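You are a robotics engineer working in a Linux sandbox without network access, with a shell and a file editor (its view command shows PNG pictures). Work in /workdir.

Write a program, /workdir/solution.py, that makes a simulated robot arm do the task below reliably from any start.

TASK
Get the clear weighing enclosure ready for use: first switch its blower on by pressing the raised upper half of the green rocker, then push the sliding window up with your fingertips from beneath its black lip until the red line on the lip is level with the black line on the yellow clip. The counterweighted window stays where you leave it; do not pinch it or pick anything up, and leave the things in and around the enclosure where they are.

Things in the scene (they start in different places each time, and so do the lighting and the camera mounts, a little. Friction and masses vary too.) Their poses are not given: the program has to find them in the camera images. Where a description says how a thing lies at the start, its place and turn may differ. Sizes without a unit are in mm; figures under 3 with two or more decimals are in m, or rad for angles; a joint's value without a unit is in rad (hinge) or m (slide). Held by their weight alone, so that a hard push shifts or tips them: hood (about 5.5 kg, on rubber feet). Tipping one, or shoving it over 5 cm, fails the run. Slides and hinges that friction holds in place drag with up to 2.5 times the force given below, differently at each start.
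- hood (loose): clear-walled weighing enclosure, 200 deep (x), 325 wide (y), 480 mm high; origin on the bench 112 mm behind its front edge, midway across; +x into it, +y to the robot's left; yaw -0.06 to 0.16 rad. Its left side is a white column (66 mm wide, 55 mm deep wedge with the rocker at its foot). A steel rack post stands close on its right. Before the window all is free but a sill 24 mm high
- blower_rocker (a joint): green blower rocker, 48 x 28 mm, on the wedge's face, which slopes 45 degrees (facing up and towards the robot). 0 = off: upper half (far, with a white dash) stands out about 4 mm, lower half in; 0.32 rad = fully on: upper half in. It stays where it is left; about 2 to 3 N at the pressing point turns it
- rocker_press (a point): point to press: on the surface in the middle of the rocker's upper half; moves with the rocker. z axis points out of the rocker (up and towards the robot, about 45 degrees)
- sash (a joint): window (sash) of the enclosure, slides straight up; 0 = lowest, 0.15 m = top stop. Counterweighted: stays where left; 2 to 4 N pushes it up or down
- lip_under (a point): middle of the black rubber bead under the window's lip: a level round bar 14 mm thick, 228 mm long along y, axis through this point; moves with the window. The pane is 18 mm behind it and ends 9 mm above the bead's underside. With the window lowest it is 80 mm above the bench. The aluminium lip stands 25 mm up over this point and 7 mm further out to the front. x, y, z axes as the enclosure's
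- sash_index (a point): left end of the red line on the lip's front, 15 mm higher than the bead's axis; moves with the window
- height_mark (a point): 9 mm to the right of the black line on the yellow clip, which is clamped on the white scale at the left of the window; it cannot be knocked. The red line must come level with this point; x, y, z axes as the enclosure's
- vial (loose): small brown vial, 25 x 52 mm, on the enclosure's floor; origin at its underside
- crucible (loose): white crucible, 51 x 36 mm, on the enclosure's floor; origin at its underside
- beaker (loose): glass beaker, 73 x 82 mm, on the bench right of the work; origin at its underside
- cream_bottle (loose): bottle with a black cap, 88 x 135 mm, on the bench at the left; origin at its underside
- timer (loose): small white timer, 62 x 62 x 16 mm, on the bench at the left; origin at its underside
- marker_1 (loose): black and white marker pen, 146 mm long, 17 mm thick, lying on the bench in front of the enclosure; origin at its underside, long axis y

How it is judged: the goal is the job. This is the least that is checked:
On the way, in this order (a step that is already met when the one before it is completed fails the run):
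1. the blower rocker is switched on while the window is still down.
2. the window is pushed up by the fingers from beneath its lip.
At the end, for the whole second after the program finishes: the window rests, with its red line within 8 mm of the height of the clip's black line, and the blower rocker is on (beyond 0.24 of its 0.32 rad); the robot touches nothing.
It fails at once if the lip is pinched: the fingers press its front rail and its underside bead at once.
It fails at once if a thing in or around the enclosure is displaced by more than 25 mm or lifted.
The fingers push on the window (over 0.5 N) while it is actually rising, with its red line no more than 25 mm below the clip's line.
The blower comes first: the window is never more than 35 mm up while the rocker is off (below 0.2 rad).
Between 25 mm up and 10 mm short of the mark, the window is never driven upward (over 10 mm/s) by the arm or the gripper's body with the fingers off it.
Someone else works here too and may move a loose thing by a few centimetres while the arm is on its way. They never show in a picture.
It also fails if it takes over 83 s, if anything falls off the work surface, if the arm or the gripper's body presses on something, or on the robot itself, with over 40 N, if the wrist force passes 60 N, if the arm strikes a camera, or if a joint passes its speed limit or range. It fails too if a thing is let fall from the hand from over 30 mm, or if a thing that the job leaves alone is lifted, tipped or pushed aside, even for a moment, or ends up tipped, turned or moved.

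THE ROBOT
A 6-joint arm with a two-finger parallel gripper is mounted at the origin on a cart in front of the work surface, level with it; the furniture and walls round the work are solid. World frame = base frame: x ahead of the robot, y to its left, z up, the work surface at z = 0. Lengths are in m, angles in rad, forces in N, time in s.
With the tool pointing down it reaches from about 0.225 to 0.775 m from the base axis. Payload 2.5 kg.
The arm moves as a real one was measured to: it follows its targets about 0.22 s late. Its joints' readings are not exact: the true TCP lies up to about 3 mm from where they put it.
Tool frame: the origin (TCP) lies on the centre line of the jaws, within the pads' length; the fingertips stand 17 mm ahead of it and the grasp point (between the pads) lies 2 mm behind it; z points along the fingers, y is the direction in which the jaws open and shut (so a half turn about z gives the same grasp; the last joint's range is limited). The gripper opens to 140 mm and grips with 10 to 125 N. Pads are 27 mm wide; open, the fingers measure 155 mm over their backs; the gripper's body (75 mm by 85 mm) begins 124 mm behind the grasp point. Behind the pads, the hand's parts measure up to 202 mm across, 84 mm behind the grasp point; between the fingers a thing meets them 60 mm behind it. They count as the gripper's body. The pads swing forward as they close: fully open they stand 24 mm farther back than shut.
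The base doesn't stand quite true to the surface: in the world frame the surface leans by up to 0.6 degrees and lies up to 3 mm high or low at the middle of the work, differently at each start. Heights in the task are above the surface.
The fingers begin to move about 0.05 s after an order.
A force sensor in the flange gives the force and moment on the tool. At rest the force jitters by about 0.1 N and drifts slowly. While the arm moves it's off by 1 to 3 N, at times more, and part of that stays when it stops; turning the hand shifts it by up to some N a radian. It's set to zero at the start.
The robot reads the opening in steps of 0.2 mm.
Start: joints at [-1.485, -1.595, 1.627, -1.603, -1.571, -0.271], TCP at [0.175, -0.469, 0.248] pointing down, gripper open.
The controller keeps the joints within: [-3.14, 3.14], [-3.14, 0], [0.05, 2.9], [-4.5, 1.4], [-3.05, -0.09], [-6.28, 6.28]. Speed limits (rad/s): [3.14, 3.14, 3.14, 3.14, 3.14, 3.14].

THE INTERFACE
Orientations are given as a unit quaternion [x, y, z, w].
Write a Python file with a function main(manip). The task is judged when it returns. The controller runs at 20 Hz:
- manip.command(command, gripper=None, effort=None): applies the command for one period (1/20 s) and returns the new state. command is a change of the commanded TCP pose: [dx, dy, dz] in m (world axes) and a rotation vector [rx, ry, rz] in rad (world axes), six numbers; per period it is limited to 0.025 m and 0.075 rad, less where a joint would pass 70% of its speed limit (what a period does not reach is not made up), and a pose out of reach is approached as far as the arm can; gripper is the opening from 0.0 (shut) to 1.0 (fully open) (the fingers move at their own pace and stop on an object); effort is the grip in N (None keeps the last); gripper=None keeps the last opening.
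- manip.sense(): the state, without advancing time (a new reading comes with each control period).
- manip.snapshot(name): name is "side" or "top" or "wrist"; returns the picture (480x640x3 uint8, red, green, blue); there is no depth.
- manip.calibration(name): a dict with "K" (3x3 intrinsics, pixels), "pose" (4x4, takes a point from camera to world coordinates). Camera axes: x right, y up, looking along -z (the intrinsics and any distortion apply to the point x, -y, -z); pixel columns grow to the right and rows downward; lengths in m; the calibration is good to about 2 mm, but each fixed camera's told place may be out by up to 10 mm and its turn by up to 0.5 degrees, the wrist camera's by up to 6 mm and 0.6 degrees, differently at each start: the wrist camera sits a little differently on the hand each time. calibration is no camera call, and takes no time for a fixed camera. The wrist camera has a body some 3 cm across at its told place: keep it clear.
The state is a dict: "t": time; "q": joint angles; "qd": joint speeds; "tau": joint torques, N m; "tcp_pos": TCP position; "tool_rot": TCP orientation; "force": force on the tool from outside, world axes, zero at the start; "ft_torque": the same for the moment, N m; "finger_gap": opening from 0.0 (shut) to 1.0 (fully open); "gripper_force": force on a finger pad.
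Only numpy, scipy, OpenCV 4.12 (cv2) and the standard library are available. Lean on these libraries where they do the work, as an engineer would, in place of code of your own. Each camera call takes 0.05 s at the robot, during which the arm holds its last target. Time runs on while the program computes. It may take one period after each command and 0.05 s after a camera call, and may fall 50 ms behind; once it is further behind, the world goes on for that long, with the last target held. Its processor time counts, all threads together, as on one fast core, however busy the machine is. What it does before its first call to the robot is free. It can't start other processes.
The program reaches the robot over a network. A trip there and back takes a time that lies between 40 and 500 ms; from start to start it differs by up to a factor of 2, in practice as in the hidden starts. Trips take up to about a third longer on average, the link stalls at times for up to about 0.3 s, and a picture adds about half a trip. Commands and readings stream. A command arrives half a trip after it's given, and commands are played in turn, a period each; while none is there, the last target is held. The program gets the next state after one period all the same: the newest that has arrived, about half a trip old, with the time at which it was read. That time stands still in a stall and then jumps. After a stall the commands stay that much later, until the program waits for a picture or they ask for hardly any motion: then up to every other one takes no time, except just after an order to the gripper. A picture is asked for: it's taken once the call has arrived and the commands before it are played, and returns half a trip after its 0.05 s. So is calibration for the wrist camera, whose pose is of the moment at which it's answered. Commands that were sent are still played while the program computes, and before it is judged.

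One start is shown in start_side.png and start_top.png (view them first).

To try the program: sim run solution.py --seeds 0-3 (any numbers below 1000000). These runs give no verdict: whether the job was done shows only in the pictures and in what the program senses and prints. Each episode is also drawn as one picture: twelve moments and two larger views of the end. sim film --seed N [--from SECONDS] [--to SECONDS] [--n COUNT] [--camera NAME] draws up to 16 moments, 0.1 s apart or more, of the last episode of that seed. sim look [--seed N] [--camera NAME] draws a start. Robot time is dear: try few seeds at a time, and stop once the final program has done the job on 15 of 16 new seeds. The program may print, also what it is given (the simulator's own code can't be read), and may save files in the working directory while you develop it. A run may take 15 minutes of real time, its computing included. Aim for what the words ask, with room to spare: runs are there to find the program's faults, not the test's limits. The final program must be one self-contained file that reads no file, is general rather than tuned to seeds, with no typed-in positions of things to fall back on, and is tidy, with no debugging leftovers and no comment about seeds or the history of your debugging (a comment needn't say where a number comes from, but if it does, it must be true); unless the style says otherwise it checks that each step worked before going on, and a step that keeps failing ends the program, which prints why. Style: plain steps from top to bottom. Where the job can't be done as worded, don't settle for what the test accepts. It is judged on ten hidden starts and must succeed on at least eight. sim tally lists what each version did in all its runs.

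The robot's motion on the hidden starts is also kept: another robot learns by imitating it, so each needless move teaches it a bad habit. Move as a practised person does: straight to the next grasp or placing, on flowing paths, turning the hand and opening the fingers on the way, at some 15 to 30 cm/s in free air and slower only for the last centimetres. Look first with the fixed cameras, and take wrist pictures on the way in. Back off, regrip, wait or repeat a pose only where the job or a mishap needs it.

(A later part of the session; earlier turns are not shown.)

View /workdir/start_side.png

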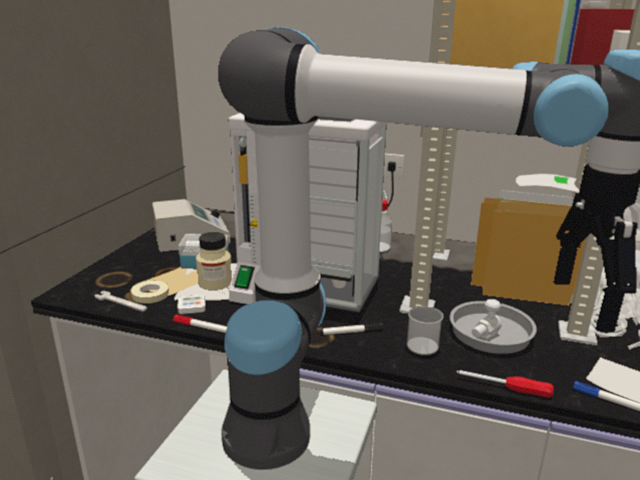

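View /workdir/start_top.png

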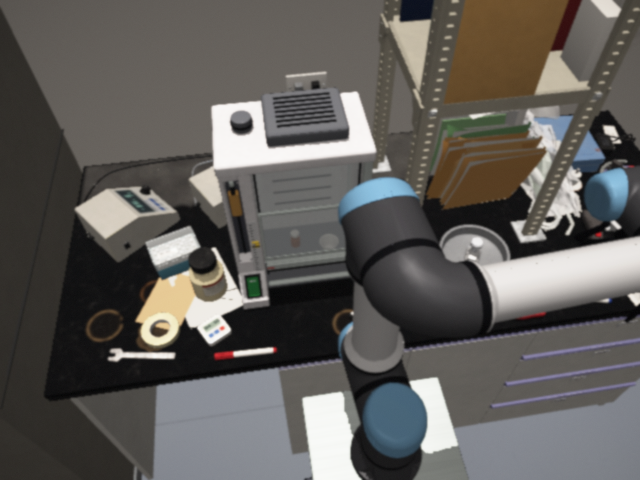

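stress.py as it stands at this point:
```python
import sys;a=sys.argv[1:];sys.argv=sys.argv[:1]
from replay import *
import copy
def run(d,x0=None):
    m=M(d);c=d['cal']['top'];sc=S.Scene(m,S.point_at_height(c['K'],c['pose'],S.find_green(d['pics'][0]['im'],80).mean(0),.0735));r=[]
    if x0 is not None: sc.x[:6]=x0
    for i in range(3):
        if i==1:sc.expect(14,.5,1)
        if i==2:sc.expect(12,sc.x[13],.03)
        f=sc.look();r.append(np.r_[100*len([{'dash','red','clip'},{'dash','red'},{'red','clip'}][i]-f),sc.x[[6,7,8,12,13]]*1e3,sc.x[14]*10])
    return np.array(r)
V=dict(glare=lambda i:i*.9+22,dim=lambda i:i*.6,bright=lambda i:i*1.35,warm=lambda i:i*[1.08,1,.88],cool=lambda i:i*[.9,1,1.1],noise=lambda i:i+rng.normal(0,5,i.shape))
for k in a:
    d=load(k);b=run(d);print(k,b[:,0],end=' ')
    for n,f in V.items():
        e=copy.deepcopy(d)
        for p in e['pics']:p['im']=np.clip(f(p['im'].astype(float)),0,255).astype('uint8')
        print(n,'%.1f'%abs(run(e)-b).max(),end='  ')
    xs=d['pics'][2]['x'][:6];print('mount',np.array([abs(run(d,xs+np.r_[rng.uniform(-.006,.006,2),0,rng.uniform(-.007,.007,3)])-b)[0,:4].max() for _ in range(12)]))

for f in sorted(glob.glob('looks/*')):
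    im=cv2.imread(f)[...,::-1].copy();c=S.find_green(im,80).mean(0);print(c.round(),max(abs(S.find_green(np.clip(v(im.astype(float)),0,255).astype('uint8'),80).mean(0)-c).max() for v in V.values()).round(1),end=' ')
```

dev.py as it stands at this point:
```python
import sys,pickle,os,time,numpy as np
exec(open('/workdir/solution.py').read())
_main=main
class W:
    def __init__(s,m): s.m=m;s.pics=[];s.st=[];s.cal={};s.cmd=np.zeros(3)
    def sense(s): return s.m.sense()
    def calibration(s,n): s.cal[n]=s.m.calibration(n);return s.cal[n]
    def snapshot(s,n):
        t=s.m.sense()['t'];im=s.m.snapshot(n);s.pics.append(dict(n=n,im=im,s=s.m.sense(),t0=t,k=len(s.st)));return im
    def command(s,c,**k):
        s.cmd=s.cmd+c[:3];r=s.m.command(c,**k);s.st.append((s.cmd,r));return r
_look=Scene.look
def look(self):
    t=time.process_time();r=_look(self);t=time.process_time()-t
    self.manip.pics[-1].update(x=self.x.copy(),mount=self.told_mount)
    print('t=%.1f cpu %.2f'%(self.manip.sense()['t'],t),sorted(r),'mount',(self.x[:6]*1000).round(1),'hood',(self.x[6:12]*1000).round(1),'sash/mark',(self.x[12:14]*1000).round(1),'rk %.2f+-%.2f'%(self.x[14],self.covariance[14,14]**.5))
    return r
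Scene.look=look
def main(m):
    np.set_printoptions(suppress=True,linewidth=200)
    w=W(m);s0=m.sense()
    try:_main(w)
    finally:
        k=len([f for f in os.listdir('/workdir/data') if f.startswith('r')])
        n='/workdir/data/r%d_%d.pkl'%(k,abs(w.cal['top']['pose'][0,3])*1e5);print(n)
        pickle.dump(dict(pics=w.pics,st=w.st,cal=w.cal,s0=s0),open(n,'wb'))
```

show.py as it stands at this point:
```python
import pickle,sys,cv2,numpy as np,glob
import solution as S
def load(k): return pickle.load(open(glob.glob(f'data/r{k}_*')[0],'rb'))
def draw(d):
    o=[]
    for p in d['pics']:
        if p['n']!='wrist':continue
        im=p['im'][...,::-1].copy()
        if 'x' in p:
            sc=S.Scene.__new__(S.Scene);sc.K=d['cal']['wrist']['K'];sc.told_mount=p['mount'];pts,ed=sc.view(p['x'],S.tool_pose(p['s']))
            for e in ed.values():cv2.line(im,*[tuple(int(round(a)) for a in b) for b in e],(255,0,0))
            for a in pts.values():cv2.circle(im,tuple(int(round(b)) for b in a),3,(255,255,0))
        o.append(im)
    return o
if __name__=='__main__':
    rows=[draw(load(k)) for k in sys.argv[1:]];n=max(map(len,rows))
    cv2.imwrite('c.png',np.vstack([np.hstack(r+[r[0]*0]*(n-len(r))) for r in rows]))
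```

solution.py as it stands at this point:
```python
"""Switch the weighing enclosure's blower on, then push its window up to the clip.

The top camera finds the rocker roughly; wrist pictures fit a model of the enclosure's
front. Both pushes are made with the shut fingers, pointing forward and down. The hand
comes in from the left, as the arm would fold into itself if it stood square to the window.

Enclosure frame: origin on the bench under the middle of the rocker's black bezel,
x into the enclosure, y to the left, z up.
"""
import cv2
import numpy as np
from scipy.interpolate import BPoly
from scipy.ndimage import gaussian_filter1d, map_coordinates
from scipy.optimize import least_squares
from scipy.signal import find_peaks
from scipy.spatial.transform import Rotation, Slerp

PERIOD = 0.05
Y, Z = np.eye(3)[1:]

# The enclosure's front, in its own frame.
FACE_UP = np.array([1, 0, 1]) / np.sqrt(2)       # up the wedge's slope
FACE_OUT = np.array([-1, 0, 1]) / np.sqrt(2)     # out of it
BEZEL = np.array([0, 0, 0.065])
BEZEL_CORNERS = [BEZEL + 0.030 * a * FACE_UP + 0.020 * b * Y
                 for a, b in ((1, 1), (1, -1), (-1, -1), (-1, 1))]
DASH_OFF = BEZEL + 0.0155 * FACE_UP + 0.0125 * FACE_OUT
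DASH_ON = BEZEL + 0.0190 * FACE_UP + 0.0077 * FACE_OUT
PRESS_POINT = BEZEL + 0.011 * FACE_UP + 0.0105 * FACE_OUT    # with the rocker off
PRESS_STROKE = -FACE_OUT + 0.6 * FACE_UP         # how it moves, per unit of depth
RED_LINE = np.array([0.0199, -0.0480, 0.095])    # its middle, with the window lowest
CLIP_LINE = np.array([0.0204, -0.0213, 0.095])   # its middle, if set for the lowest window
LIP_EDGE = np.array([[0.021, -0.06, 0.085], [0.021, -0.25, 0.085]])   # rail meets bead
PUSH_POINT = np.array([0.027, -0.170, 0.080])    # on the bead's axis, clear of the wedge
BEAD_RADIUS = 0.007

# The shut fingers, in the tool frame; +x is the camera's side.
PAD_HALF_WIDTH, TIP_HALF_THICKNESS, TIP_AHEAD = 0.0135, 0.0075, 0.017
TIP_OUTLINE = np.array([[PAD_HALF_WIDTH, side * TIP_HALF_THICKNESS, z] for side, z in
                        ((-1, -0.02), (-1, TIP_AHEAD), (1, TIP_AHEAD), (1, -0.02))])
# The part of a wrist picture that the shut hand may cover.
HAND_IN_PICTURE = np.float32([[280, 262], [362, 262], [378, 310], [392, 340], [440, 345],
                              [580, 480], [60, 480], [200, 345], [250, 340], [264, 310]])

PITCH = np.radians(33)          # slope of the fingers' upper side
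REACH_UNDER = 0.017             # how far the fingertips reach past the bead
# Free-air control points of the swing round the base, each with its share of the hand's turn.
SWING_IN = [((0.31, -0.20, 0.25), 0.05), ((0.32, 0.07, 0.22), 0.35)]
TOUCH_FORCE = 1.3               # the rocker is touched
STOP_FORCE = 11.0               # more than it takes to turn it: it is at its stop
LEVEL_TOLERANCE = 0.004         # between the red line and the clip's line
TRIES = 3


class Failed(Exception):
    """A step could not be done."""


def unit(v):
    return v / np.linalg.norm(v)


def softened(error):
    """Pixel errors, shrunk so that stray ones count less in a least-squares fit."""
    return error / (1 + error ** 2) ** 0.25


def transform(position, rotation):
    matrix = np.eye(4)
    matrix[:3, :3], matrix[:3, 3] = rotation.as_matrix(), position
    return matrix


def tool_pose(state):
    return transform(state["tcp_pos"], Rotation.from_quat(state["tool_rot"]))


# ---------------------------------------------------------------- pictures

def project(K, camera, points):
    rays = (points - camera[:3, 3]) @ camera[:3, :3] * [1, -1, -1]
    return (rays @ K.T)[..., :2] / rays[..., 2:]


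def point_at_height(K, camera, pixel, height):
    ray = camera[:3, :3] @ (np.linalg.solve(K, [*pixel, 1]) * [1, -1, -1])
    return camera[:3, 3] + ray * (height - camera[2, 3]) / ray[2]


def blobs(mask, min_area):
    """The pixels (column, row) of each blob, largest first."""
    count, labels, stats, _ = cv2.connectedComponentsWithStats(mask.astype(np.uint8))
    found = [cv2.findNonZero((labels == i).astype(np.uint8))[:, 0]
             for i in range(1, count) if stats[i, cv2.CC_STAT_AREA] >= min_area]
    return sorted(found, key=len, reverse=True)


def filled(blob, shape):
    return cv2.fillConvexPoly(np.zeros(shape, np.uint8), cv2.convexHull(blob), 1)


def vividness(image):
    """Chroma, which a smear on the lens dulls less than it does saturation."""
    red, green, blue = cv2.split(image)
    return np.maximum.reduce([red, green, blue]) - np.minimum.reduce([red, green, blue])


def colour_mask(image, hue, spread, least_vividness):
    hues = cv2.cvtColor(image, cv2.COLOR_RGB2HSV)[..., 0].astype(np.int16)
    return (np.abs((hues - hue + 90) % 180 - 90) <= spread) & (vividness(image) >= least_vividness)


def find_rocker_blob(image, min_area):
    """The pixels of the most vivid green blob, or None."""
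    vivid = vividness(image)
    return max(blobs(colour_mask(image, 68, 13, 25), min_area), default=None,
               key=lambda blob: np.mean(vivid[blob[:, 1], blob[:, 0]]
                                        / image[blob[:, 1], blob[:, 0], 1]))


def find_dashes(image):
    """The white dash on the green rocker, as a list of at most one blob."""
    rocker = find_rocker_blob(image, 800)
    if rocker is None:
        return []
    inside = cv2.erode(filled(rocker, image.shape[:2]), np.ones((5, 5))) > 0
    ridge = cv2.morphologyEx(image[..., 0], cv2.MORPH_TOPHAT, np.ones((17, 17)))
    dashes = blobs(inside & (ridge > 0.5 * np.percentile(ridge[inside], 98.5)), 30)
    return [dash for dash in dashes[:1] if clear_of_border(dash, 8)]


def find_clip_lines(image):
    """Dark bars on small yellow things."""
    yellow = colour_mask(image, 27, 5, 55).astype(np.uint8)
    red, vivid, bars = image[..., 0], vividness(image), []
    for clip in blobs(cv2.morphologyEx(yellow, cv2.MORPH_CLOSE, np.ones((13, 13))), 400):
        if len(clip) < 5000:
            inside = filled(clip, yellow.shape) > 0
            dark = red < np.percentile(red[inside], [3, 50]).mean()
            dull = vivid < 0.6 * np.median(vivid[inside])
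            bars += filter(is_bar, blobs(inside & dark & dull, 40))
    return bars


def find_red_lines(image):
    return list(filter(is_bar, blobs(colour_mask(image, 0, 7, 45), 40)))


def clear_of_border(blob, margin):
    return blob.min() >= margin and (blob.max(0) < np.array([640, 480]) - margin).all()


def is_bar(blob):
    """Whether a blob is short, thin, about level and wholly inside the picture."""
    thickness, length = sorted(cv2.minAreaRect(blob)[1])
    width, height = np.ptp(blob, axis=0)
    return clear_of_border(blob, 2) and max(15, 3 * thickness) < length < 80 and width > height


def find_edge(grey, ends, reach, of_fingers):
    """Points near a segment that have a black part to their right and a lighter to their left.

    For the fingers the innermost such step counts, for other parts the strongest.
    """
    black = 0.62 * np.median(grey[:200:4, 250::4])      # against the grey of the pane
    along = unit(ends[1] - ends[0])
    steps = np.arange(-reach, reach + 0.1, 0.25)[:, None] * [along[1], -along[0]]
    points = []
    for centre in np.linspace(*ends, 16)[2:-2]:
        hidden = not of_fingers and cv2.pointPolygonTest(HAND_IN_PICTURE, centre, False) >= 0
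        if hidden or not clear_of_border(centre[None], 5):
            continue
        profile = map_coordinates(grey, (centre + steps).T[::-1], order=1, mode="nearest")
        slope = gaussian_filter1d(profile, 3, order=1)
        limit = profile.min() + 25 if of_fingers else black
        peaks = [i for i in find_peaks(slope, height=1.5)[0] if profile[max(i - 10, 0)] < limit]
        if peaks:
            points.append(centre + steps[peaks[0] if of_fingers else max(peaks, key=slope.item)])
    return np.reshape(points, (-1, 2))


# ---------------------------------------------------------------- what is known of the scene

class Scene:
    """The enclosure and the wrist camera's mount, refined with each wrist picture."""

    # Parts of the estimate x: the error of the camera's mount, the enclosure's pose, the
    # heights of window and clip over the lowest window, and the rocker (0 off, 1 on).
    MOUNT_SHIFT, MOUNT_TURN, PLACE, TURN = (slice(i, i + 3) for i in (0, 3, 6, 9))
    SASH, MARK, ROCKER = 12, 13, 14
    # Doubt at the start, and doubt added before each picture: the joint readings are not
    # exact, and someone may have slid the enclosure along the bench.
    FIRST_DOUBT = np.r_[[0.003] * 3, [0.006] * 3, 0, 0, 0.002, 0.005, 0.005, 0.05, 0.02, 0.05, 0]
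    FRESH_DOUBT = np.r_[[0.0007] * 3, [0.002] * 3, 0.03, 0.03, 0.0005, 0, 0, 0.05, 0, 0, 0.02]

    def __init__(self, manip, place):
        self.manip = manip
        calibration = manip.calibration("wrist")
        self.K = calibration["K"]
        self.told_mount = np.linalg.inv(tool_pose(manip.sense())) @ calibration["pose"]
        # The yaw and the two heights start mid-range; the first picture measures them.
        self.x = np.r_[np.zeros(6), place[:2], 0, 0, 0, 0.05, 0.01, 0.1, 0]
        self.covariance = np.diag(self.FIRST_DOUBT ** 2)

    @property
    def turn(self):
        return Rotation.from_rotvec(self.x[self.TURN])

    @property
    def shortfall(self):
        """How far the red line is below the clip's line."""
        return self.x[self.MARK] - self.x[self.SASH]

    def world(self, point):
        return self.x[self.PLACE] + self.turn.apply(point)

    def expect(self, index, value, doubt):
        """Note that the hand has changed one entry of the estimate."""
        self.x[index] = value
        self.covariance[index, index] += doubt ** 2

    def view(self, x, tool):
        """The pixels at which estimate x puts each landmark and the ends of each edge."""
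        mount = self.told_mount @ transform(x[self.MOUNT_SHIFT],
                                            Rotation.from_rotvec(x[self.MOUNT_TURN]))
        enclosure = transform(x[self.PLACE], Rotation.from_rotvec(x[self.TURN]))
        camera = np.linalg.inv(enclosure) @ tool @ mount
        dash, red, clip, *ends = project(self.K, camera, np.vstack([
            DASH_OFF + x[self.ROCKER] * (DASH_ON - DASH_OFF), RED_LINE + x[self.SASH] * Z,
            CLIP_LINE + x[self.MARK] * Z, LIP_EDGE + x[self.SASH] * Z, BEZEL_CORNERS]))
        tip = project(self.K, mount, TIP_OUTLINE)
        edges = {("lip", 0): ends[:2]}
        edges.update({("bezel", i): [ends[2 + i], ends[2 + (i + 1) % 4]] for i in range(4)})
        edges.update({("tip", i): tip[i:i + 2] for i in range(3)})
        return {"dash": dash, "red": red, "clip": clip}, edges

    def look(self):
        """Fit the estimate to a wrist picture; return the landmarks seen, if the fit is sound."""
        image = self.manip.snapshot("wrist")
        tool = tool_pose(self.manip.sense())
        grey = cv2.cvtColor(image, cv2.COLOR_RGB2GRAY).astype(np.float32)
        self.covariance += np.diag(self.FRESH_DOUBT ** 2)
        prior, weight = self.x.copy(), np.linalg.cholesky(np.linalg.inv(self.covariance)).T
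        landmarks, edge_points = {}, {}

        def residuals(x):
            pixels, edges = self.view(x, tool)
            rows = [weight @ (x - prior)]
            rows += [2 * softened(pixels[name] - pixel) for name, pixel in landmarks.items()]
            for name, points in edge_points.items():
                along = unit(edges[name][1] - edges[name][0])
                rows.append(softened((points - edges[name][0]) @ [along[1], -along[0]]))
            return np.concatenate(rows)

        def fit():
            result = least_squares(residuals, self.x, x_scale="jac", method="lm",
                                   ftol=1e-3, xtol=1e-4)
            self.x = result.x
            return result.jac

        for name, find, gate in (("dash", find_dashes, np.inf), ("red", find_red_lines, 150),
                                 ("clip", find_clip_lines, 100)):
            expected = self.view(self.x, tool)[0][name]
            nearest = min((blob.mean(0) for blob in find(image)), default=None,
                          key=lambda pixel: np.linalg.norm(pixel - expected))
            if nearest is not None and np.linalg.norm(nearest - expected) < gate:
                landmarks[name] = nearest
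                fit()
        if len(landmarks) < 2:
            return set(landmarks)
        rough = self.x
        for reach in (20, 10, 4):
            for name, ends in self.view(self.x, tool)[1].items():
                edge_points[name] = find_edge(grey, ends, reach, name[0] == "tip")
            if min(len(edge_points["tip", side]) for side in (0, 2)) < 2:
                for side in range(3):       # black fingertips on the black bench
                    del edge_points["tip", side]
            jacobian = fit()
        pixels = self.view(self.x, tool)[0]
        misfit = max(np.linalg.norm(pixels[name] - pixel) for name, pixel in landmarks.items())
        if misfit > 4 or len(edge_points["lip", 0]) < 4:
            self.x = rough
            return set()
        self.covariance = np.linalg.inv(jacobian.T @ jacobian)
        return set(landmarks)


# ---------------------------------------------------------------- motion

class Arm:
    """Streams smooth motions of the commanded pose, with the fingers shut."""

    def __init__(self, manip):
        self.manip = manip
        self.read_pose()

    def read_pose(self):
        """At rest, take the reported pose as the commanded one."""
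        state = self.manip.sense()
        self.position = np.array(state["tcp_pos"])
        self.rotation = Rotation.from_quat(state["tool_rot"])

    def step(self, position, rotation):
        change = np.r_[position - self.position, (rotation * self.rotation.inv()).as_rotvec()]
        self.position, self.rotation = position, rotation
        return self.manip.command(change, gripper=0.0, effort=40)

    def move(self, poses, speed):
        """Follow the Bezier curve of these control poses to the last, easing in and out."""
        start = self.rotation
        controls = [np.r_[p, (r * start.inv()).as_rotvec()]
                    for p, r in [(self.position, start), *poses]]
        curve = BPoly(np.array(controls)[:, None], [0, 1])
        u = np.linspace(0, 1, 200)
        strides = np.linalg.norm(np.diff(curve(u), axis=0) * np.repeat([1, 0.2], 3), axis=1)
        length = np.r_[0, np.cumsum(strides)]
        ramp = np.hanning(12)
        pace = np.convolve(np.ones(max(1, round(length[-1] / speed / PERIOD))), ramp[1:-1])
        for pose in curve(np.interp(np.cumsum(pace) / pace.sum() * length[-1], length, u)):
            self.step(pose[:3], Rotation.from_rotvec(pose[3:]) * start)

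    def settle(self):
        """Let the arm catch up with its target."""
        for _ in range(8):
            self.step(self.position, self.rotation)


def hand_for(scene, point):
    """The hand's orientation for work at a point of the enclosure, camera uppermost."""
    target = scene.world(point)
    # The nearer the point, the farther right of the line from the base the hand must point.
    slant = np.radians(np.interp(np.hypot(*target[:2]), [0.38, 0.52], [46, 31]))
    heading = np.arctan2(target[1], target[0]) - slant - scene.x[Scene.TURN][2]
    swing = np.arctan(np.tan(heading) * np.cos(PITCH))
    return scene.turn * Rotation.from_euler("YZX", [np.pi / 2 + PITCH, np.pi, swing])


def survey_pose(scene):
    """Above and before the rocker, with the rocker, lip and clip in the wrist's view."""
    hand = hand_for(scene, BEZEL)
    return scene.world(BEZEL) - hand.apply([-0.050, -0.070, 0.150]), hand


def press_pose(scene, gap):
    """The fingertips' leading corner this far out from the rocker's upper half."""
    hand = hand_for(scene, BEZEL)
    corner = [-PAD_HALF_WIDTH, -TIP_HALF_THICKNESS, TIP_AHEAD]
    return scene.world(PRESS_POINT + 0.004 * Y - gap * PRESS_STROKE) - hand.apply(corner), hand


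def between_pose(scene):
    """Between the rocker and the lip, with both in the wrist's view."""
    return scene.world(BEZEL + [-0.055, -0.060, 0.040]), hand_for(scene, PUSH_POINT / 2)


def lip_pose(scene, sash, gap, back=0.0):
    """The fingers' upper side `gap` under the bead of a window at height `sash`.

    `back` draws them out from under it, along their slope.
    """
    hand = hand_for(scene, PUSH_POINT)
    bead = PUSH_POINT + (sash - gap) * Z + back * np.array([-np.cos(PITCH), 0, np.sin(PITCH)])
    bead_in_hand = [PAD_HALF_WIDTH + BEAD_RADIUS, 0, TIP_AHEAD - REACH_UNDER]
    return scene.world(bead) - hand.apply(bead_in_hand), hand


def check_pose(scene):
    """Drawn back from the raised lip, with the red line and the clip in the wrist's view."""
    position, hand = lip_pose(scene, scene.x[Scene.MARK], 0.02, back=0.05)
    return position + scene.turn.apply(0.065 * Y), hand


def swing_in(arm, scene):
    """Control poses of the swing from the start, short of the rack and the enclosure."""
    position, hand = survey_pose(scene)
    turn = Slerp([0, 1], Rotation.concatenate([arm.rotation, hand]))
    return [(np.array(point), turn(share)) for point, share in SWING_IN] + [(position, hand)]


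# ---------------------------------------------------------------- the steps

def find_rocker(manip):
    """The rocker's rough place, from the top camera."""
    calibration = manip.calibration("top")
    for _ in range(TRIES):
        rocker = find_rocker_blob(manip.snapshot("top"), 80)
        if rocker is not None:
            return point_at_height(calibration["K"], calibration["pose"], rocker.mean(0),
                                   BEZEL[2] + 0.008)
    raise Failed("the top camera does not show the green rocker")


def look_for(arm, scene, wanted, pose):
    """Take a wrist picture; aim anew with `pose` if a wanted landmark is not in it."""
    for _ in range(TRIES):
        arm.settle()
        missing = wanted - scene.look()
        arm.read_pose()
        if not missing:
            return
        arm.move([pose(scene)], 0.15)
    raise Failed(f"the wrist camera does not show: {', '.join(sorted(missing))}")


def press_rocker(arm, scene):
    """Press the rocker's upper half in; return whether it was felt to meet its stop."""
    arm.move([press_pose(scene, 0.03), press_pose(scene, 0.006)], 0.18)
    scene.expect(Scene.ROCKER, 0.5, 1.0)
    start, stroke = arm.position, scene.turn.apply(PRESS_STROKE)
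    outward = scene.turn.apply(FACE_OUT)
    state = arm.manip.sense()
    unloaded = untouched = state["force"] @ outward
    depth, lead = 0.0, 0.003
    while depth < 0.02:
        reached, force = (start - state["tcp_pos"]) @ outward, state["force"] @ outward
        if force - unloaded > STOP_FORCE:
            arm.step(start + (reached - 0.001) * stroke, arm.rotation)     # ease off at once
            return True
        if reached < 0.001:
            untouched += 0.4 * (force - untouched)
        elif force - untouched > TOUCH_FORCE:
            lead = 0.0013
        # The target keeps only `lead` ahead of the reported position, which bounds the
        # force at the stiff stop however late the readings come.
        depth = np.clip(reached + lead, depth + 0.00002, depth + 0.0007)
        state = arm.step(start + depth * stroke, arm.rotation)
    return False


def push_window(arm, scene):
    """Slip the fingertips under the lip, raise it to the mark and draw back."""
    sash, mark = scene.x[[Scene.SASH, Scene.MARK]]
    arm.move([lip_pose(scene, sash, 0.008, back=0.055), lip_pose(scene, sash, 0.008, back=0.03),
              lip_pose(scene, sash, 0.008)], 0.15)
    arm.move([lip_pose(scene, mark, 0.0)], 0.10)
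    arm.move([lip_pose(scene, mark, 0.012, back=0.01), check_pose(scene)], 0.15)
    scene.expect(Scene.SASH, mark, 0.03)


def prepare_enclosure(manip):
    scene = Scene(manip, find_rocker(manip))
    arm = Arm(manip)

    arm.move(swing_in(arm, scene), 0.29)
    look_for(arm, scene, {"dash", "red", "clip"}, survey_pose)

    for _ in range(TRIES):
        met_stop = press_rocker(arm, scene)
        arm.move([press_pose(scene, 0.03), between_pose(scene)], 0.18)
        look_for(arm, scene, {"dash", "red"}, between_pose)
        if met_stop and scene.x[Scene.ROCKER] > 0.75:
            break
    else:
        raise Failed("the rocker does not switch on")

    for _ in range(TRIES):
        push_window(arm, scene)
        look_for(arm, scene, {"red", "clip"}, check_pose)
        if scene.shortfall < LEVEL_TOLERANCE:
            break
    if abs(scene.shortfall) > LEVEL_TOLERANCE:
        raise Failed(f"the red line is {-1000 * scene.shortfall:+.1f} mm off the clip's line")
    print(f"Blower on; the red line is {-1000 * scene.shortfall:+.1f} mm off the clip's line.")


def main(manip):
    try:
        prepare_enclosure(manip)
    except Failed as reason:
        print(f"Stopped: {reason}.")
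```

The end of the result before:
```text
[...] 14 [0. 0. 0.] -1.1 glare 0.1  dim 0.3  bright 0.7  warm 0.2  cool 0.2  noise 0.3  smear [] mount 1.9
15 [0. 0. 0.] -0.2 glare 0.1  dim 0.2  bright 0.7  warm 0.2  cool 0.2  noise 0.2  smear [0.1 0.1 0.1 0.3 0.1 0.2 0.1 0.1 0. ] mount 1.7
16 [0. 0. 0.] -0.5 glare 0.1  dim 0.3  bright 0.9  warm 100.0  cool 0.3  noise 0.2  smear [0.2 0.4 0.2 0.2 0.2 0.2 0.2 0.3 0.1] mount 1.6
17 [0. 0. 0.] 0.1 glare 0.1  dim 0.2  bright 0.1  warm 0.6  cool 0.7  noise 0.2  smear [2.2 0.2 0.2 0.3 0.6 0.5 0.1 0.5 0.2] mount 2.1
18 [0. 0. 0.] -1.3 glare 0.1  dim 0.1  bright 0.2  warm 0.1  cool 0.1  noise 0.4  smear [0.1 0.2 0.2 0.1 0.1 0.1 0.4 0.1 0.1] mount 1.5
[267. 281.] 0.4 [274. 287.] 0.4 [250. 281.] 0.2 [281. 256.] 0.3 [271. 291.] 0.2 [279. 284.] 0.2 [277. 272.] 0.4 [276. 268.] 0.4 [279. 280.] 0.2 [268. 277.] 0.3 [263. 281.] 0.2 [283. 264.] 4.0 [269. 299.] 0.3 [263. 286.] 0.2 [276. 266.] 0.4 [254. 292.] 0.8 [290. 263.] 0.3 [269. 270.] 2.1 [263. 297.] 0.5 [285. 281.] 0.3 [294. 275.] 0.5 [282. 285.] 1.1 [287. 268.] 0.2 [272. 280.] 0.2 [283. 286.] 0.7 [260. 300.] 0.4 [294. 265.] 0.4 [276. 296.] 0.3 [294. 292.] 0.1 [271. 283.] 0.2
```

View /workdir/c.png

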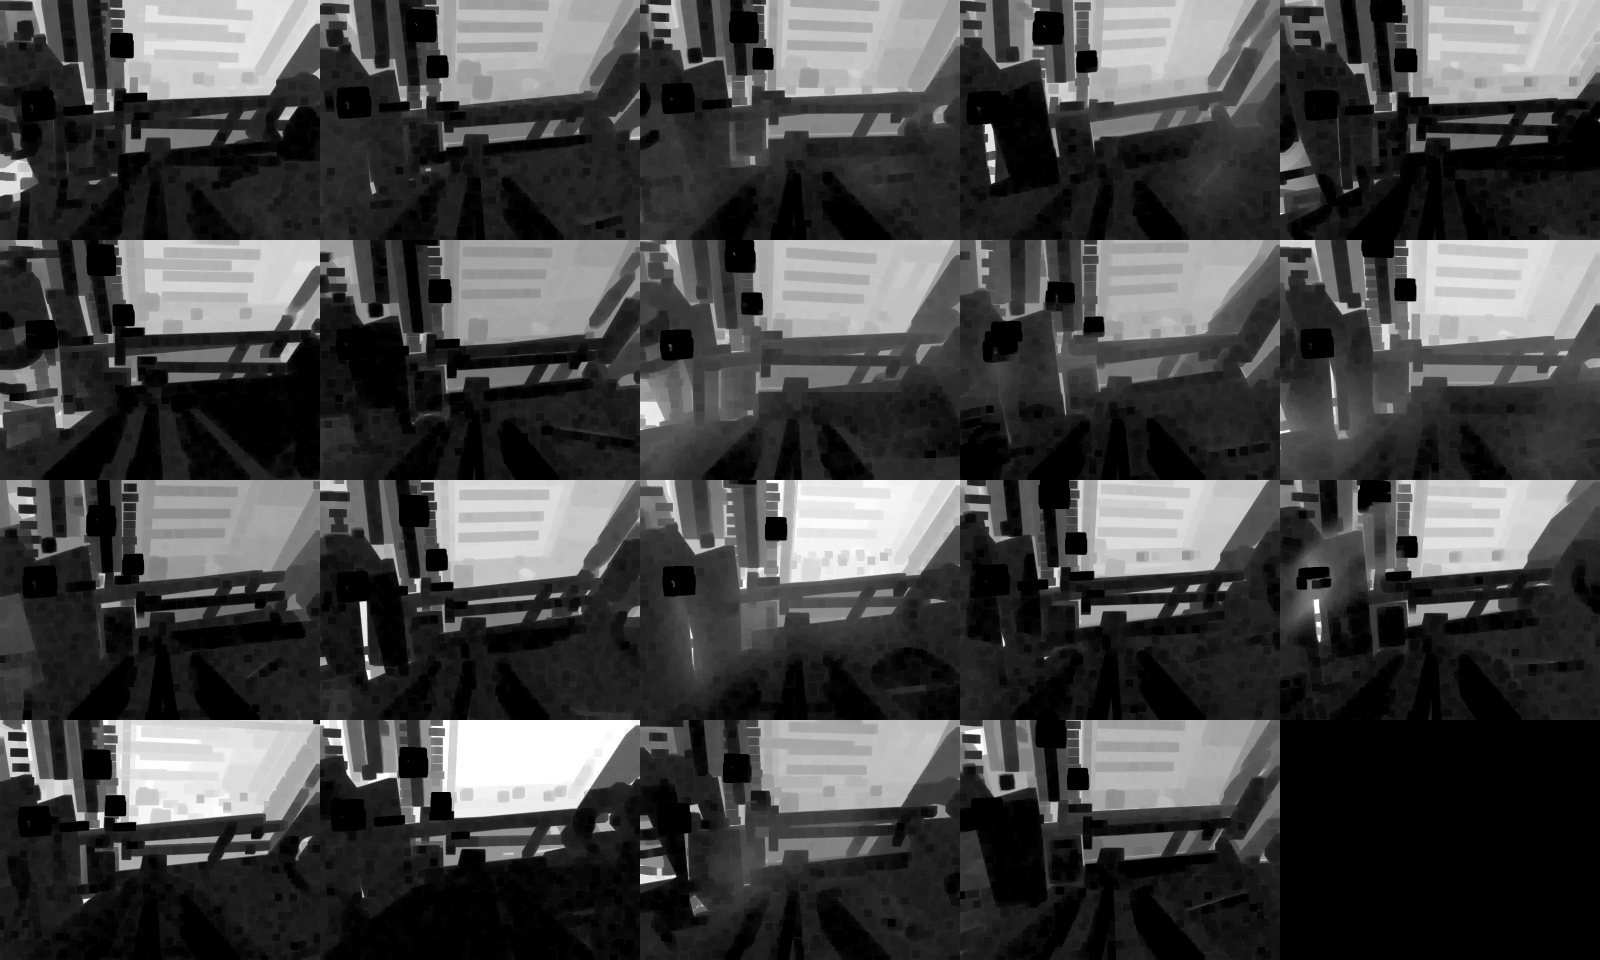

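```bash
cd /workdir; python - <<'E'
s=open('solution.py').read()
def rep(a,b):
    global s
    assert a in s,a
    s=s.replace(a,b)
rep('''def vividness(image):''','''def white_balanced(image):
    """A wrist picture with the light's tint taken out, so that the pane is grey."""
    pane = np.median(image[PANE_IN_PICTURE], axis=(0, 1))
    return cv2.transform(image, np.diag(pane.mean() / pane))


def vividness(image):''')
rep("    black = 0.62 * np.median(grey[:200:4, 250::4])      # against the grey of the pane\n","    black = 0.62 * np.median(grey[PANE_IN_PICTURE])\n")
rep("# The part of a wrist picture that the shut hand may cover.\n","\n# The parts of a wrist picture that mostly show the pane, and that the shut hand may cover.\nPANE_IN_PICTURE = np.s_[:200:4, 250::4]\n")
rep('image = self.manip.snapshot("wrist")','image = white_balanced(self.manip.snapshot("wrist"))')
rep("0, 7, 45)","0, 7, 38)")
rep('''    for _ in range(TRIES):
        arm.settle()''','''    for attempt in range(TRIES):
        if attempt:         # the last try is from the side, to see past a smear on the lens
            position, hand = pose(scene)
            arm.move([(position + (attempt - 1) * 0.025 * Y, hand)], 0.15)
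        arm.settle()''')
rep('''            return
        arm.move([pose(scene)], 0.15)
''','''            return
''')
open('solution.py','w').write(s)
E
awk 'length>100' solution.py; python stress.py $(seq 0 18) | head -19
```

```text
0 [0. 0. 0.] -0.1 glare 0.1  dim 0.1  bright 0.6  warm 0.0  cool 0.1  noise 0.1  smear [0.2 0.2 0.1 0.1 0.3 0.1 0.1 0.2 0.1] mount 1.0
1 [0. 0. 0.] 0.1 glare 0.1  dim 0.1  bright 0.6  warm 0.1  cool 0.0  noise 0.1  smear [0.5 0.5 0.1 0.2 0.9 0.2 0.2 0.6 0.1] mount 1.5
2 [0. 0. 0.] -0.7 glare 0.1  dim 0.4  bright 0.5  warm 0.0  cool 0.1  noise 0.2  smear [0.8 0.2 0.1 0.1 0.5 0.2 0.1 0.4 0.1] mount 2.0
3 [0. 0. 0.] -0.5 glare 0.1  dim 0.2  bright 0.3  warm 0.1  cool 0.1  noise 0.4  smear [2.6 0.8 0.4 0.1 0.1 0.8 0.2 0.1 0.1] mount 10.6
4 [0. 0. 0.] -0.2 glare 0.2  dim 0.4  bright 0.4  warm 0.1  cool 0.1  noise 0.1  smear [0.2 0.3 0.1 0.6 0.4 0.2 0.1 0.3 0. ] mount 1.6
5 [0. 0. 0.] -1.1 glare 0.1  dim 0.3  bright 0.3  warm 0.1  cool 0.1  noise 0.3  smear [0.2 1.2 0.1 0.2 0.2 0.6 0.1 0.2 0.1] mount 1.5
6 [0. 0. 0.] -4.0 glare 0.2  dim 0.5  bright 0.3  warm 0.1  cool 0.1  noise 0.2  smear [0.4 0.6 0.2 0.5 0.7 0.3 0.2 0.4 0.1] mount 1.6
7 [0. 0. 0.] -0.8 glare 0.3  dim 0.5  bright 0.6  warm 0.2  cool 0.1  noise 0.2  smear [1.1 0.4 0.2 0.3 0.2 0.2 0.1 0.1 0.1] mount 2.0
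8 [0. 0. 0.] -19.3 glare 0.4  dim 0.3  bright 0.6  warm 0.1  cool 0.1  noise 0.3  smear [  0.3   0.4   0.2   0.2   0.6 100.    0.4   0.5 300. ] mount 1.6
9 [0. 0. 0.] -0.4 glare 0.2  dim 0.3  bright 0.4  warm 0.1  cool 0.1  noise 0.4  smear [0.4 0.5 0.1 0.2 0.3 0.2 0.1 0.2 0.1] mount 1.7
10 [0. 0. 0.] -0.0 glare 0.1  dim 0.2  bright 0.5  warm 0.1  cool 0.1  noise 0.1  smear [0.1 0.2 0.2 0.4 0.2 0.2 0.1 0.1 0.1] mount 1.2
11 [0. 0. 0.] -0.8 glare 0.4  dim 0.3  bright 0.2  warm 0.1  cool 0.1  noise 0.2  smear [0.9 0.4 0.1 0.3 0.3 0.5 0.2 0.2 0.1] mount 1.2
12 [0. 0. 0.] -1.8 glare 0.1  dim 0.2  bright 1.0  warm 0.1  cool 0.1  noise 0.1  smear [0.1 0.3 0.1 0.1 0.3 0.3 0.1 0.4 0.1] mount 2.0
13 [0. 0. 0.] -0.4 glare 0.1  dim 0.2  bright 0.8  warm 0.1  cool 0.1  noise 0.1  smear [0.1 0.2 0.1 0.2 0.3 0.1 0.1 0.3 0.1] mount 1.8
14 [0. 0. 0.] -1.1 glare 0.1  dim 0.2  bright 0.6  warm 0.1  cool 0.1  noise 0.2  smear [] mount 2.0
15 [0. 0. 0.] -0.3 glare 0.2  dim 0.2  bright 0.6  warm 0.1  cool 0.1  noise 0.2  smear [0.2 0.2 0.1 0.1 0.1 0.3 0.1 0.2 0.1] mount 1.6
16 [0. 0. 0.] -0.5 glare 0.1  dim 0.2  bright 0.8  warm 0.1  cool 0.0  noise 0.1  smear [0.1 0.4 0.1 0.2 0.2 0.2 0.2 0.3 0. ] mount 1.7
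17 [0. 0. 0.] 0.1 glare 0.4  dim 0.2  bright 0.1  warm 0.1  cool 0.1  noise 0.1  smear [  1.7 100.    0.2   0.5   0.5 100.    0.1   0.5   0.1] mount 2.1
18 [0. 0. 0.] -1.3 glare 0.1  dim 0.2  bright 0.1  warm 0.1  cool 0.1  noise 0.2  smear [0.1 0.1 0.2 0.1 0.2 0.1 0.3 0.1 0.1] mount 1.5
```

```bash
cd /workdir; md5sum solution.py; sim run dev.py --seeds 300-307 | grep -v drawn | sed 's/mount \[[^]]*\]//; s/(forces.*limit)//'
```

```text
9b1b6d7ef6c1d24daff0c9d54394cf45  solution.py
seed 300: ran (16.1 s, 0.25 s of it while the program computed)
  peaks : {'wrist_N': 19.8, 'joint_speed': 0.53}
  printed:
    t=4.0 cpu 0.12 ['clip', 'dash', 'red']  hood [458.9 170.8  -0.1  -0.4  -0.7   2.1] sash/mark [ 16.1 109.3] rk -0.00+-0.02
    t=10.1 cpu 0.09 ['dash', 'red']  hood [458.3 171.4  -0.4  -0.6  -2.2  -0.3] sash/mark [ 16.3 109.7] rk 1.00+-0.07
    t=14.7 cpu 0.08 ['clip', 'dash', 'red']  hood [458.1 171.8  -0.5  -1.2  -3.7  -1.2] sash/mark [108.9 109.6] rk 1.02+-0.05
    Blower on; the red line is -0.8 mm off the clip's line.
    /workdir/data/r19_35634.pkl
seed 301: ran (16.97 s, 0.24 s of it while the program computed)
  peaks : {'wrist_N': 23.04, 'joint_speed': 0.55}
  printed:
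    t=4.2 cpu 0.12 ['clip', 'dash', 'red']  hood [391.6 219.5  -0.9  -1.1   0.4 154. ] sash/mark [ 18.9 102.6] rk 0.00+-0.02
    t=11.0 cpu 0.09 ['clip', 'dash', 'red']  hood [391.4 219.5  -1.8  -0.7   1.  150.3] sash/mark [ 19.1 103. ] rk 1.03+-0.07
    t=15.6 cpu 0.07 ['clip', 'red']  hood [391.4 219.8  -1.9  -1.1   0.5 149. ] sash/mark [102.6 103. ] rk 1.04+-0.07
    Blower on; the red line is -0.4 mm off the clip's line.
    /workdir/data/r22_33522.pkl
seed 302: ran (16.52 s, 0.26 s of it while the program computed)
  peaks : {'wrist_N': 21.31, 'joint_speed': 0.52}
  printed:
    t=4.1 cpu 0.12 ['clip', 'dash', 'red']  hood [399.4 224.6  -0.   -2.9  -0.5  70.1] sash/mark [ 5.  67.3] rk -0.00+-0.02
    t=10.7 cpu 0.08 ['clip', 'dash', 'red']  hood [399.6 223.9  -0.9  -1.4  -3.8  63.3] sash/mark [ 5.3 68.2] rk 1.01+-0.07
    t=15.1 cpu 0.09 ['clip', 'dash', 'red']  hood [399.2 224.3  -0.9  -1.9  -6.3  65.3] sash/mark [67.5 68.2] rk 1.04+-0.05
    Blower on; the red line is -0.8 mm off the clip's line.
    /workdir/data/r20_33907.pkl
seed 303: ran (15.71 s, 0.24 s of it while the program computed)
  peaks : {'wrist_N': 21.07, 'joint_speed': 0.51}
  printed:
    t=4.1 cpu 0.12 ['clip', 'dash', 'red']  hood [397.1 247.4  -0.4   0.3  -0.7  11.1] sash/mark [17.3 58.2] rk -0.00+-0.02
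    t=10.2 cpu 0.08 ['clip', 'dash', 'red']  hood [396.6 247.9  -0.8   0.5  -1.4  11.6] sash/mark [17.6 58.5] rk 1.00+-0.08
    t=14.4 cpu 0.08 ['clip', 'dash', 'red']  hood [396.6 248.6  -0.8  -0.5  -1.8   8.6] sash/mark [58.1 58.5] rk 1.02+-0.05
    Blower on; the red line is -0.4 mm off the clip's line.
    /workdir/data/r21_32971.pkl
seed 304: ran (16.77 s, 0.25 s of it while the program computed)
  peaks : {'wrist_N': 18.96, 'joint_speed': 0.49}
  printed:
    t=4.2 cpu 0.11 ['clip', 'dash', 'red']  hood [423.8 215.9   0.2   0.4  -0.6  82.9] sash/mark [  5.5 107. ] rk -0.00+-0.02
    t=10.6 cpu 0.09 ['dash', 'red']  hood [424.  216.1  -0.1   0.5  -1.   75.9] sash/mark [  5.5 107.3] rk 1.02+-0.08
    t=15.4 cpu 0.09 ['clip', 'dash', 'red']  hood [423.9 216.3  -0.    0.7  -1.3  78.1] sash/mark [105.7 107.3] rk 1.02+-0.05
    Blower on; the red line is -1.5 mm off the clip's line.
    /workdir/data/r24_34949.pkl
seed 305: ran (16.56 s, 0.22 s of it while the program computed)
  peaks : {'wrist_N': 18.42, 'joint_speed': 0.52}
  printed:
    t=4.0 cpu 0.10 ['clip', 'dash', 'red']  hood [411.2 168.3  -0.4   1.4  -0.6 116. ] sash/mark [ 17. 111.] rk 0.00+-0.02
    t=10.6 cpu 0.09 ['dash', 'red']  hood [410.5 168.2  -0.3   1.5  -0.9 113.4] sash/mark [ 17.  111.2] rk 1.11+-0.15
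    t=15.2 cpu 0.07 ['clip', 'red']  hood [411.4 169.2  -0.6   1.5  -0.7 111.2] sash/mark [110.6 111.3] rk 1.12+-0.14
    Blower on; the red line is -0.6 mm off the clip's line.
    /workdir/data/r23_34663.pkl
seed 306: ran (15.52 s, 0.22 s of it while the program computed)
  peaks : {'wrist_N': 19.27, 'joint_speed': 0.5}
  printed:
    t=4.0 cpu 0.11 ['clip', 'dash', 'red']  hood [434.4 215.6   1.7   1.3  -1.1 132.6] sash/mark [ 21.  111.1] rk -0.00+-0.02
    t=9.6 cpu 0.08 ['dash', 'red']  hood [433.3 215.9   2.    1.3  -2.8 127.2] sash/mark [ 21.  111.5] rk 1.03+-0.07
    t=14.2 cpu 0.07 ['clip', 'dash', 'red']  hood [432.5 216.    2.3   1.2  -3.6 130. ] sash/mark [110.3 111.5] rk 1.03+-0.05
    Blower on; the red line is -1.2 mm off the clip's line.
    /workdir/data/r25_32878.pkl
seed 307: ran (15.75 s, 0.26 s of it while the program computed)
  peaks : {'wrist_N': 21.96, 'joint_speed': 0.55}
  printed:
    t=4.0 cpu 0.11 ['clip', 'dash', 'red']  hood [382.5 183.2   0.8  -1.7  -0.5 144.9] sash/mark [ 6.7 60.3] rk 0.00+-0.02
    t=10.1 cpu 0.09 ['clip', 'dash', 'red']  hood [382.  183.6   0.8  -2.8  -0.7 140.2] sash/mark [ 6.3 60.2] rk 1.06+-0.07
    t=14.4 cpu 0.08 ['clip', 'red']  hood [381.8 184.4   0.9  -3.2  -0.9 139.3] sash/mark [61.  60.2] rk 1.06+-0.07
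    Blower on; the red line is +0.7 mm off the clip's line.
    /workdir/data/r26_31773.pkl
8 run
```

```bash
cd /workdir; sim run solution.py --seeds 308-315 | sed 's/(forces.*limit)//' | tee out.txt | grep -v drawn; python - <<'E'
from show import *
import re
o=[cv2.resize(load(k)['pics'][-1]['im'][...,::-1],(480,360)) for k in range(19,27)]
o+=[cv2.resize(cv2.imread(f)[675:,:600],(480,360)) for f in re.findall(r'picture: (\S+)',open('out.txt').read())]
cv2.imwrite('c.png',np.vstack([np.hstack(o[i:i+4]) for i in range(0,16,4)]))
np.set_printoptions(precision=1,suppress=True)
for k in range(19,27):
    d=load(k);P=d['pics'];f0=P[2]['s']['force'];S_=[s for c,s in d['st'][P[2]['k']:P[3]['k']]];z=np.array([s['tcp_pos'][2] for s in S_]);F=np.array([s['force']-f0 for s in S_]);i=z.argmin()
    print(k,'insert max|F| %.1f'%np.linalg.norm(F[:i+1],axis=1).max(),'lift',F[i:][np.linalg.norm(F[i:],axis=1).argmax()],'end',P[3]['s']['force']-f0)
E
sim tally | tail -20
```

View /workdir/c.png

```text
seed 308: ran (16.38 s, 0.25 s of it while the program computed)
  peaks : {'wrist_N': 21.35, 'joint_speed': 0.5}
  printed:
    Blower on; the red line is -0.2 mm off the clip's line.
seed 309: ran (17.27 s, 0.25 s of it while the program computed)
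  peaks : {'wrist_N': 19.69, 'joint_speed': 0.51}
  printed:
    Blower on; the red line is -0.2 mm off the clip's line.
seed 310: ran (16.55 s, 0.26 s of it while the program computed)
  peaks : {'wrist_N': 20.83, 'joint_speed': 0.54}
  printed:
    Blower on; the red line is -0.2 mm off the clip's line.
seed 311: ran (16.91 s, 0.23 s of it while the program computed)
  peaks : {'wrist_N': 19.74, 'joint_speed': 0.54}
  printed:
    Blower on; the red line is -1.4 mm off the clip's line.
seed 312: ran (17.37 s, 0.25 s of it while the program computed)
  peaks : {'wrist_N': 22.63, 'joint_speed': 0.54}
  printed:
    Blower on; the red line is -0.1 mm off the clip's line.
seed 313: ran (17.32 s, 0.25 s of it while the program computed)
  peaks : {'wrist_N': 25.06, 'joint_speed': 0.5}
  printed:
    Blower on; the red line is +0.4 mm off the clip's line.
seed 314: ran (16.17 s, 0.25 s of it while the program computed)
  peaks : {'wrist_N': 22.23, 'joint_speed': 0.52}
  printed:
    Blower on; the red line is -0.1 mm off the clip's line.
seed 315: ran (15.92 s, 0.23 s of it while the program computed)
  peaks : {'wrist_N': 19.33, 'joint_speed': 0.52}
  printed:
    Blower on; the red line is -0.9 mm off the clip's line.
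8 run
19 insert max|F| 1.7 lift [ 1.7 -1.5 -6.4] end [0.5 0.4 0.4]
20 insert max|F| 1.9 lift [-4.  -1.8 -3.4] end [ 0.3 -0.6  0.1]
21 insert max|F| 2.1 lift [-0.5 -2.4 -4.4] end [ 0.8 -1.2  0.2]
22 insert max|F| 2.0 lift [-0.6 -3.6 -3. ] end [-0.8 -0.9  1.1]
23 insert max|F| 1.6 lift [-0.7 -4.5 -4.3] end [ 0.1 -0.6 -0.7]
24 insert max|F| 2.1 lift [ 1.6 -1.8 -9.7] end [-0.6 -0.7  1. ]
25 insert max|F| 1.6 lift [ 0.7 -3.7 -5.2] end [ 0.7 -0.   0.1]
26 insert max|F| 2.3 lift [-1.3 -3.4 -3.4] end [-0.1 -0.9  0.2]
version 1, probe.py: 1 runs, on seeds 0; peak wrist force 0 N, highest fall 0 mm, largest shift of a thing to be left alone 0 mm
version 2, probe.py: 1 runs, on seeds 0; peak wrist force 60 N, highest fall 0 mm, largest shift of a thing to be left alone 3 mm
version 3, probe.py: 1 runs, on seeds 0; peak wrist force 0 N, highest fall 0 mm, largest shift of a thing to be left alone 0 mm
version 4, dev.py: 27 runs, on seeds 0-4,100-105,200-207,300-307; peak wrist force 36 N, highest fall 0 mm, largest shift of a thing to be left alone 16 mm
version 5, solution.py as it stands: 8 runs, on seeds 308-315; peak wrist force 25 N, highest fall 0 mm, largest shift of a thing to be left alone 0 mm
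```

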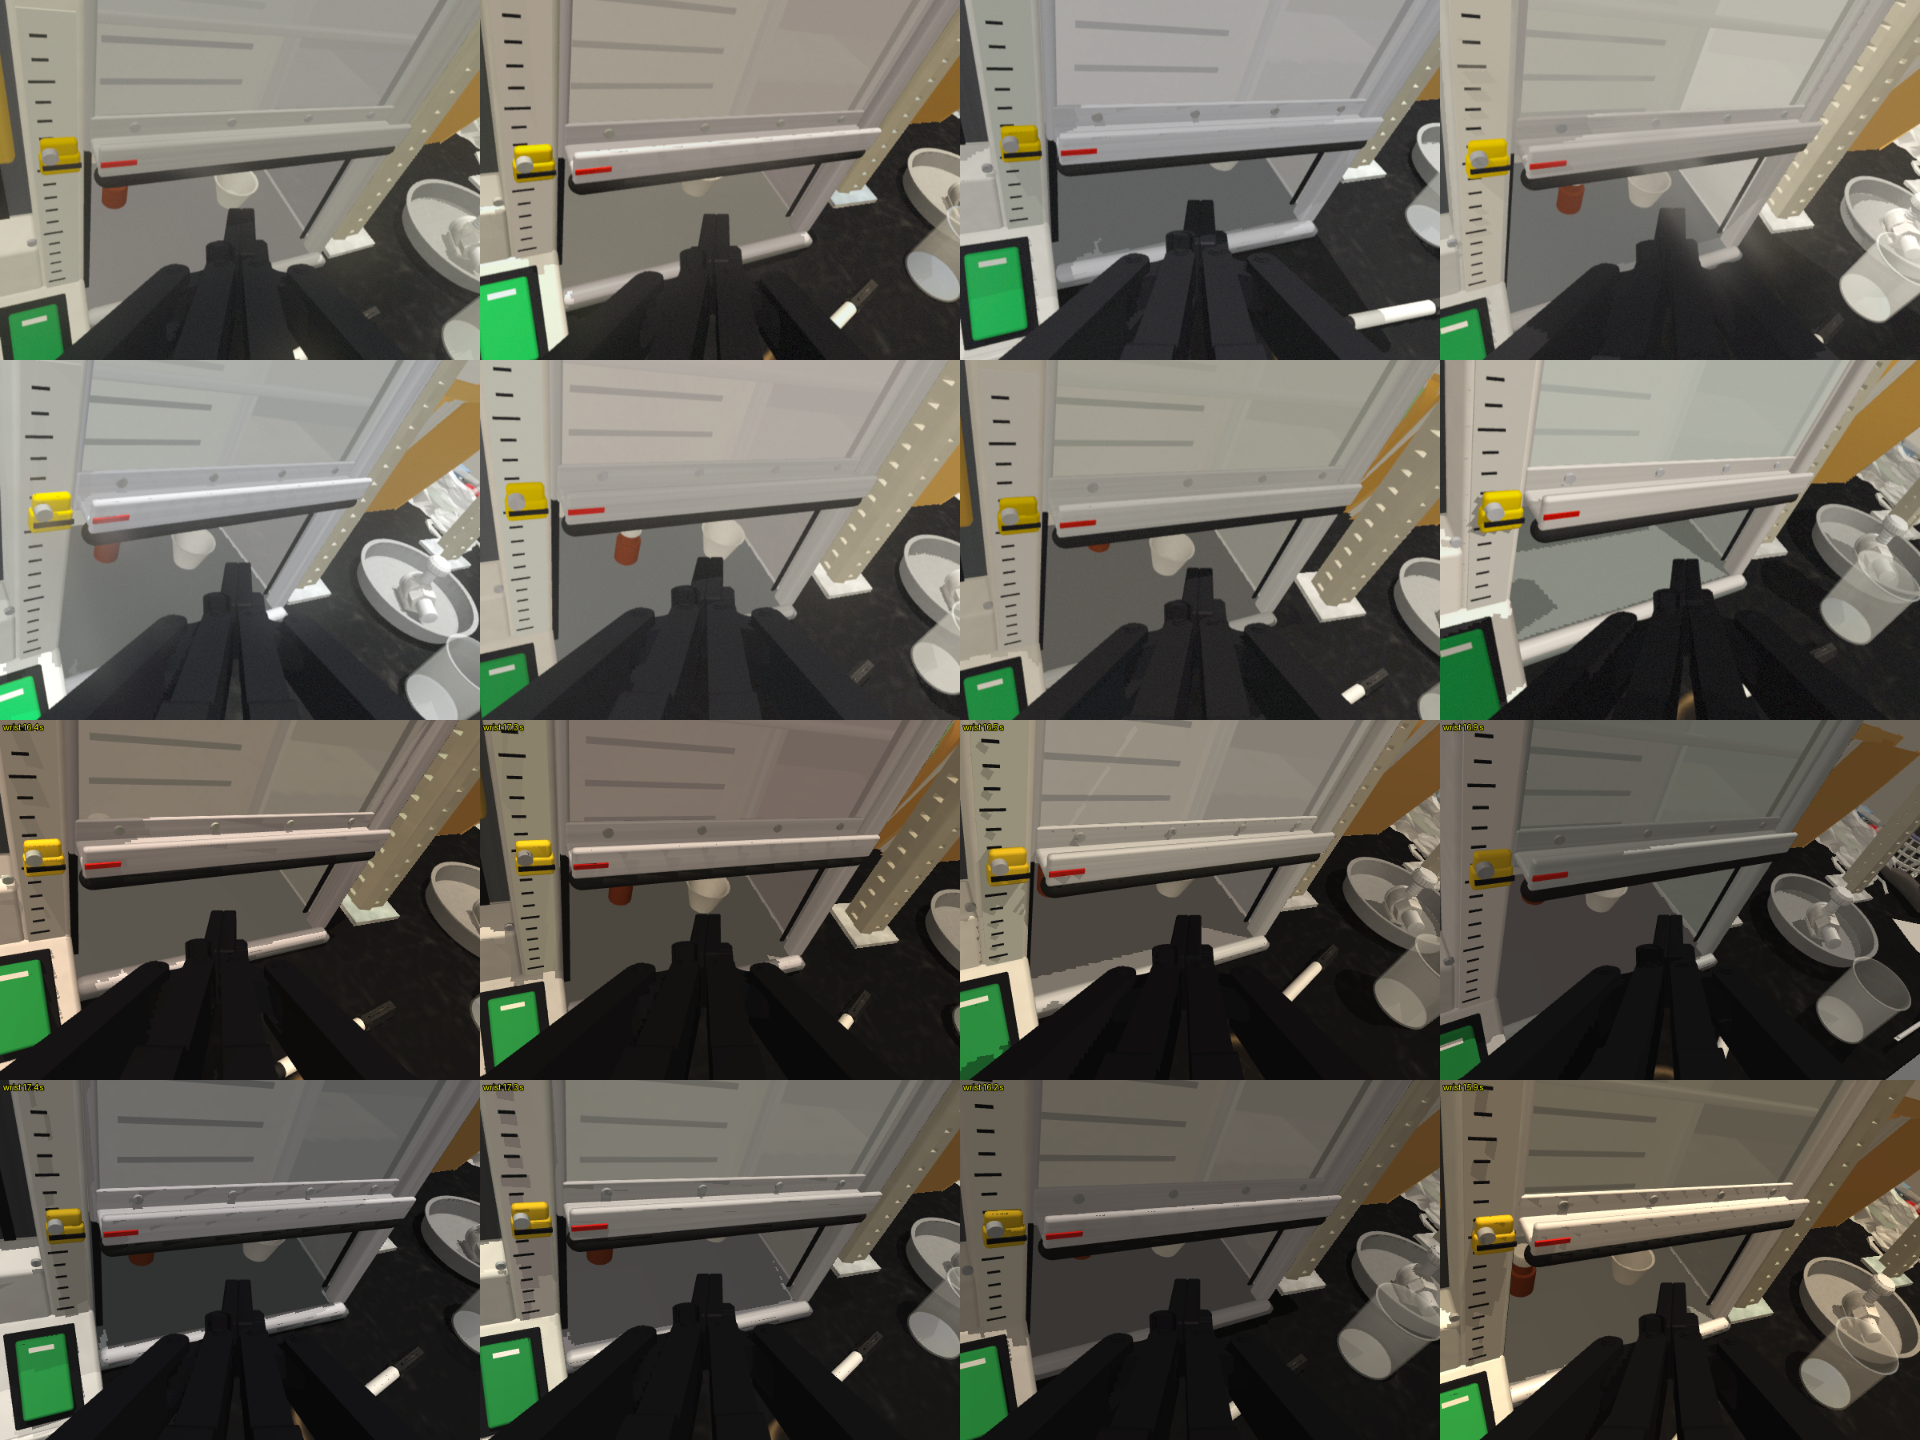

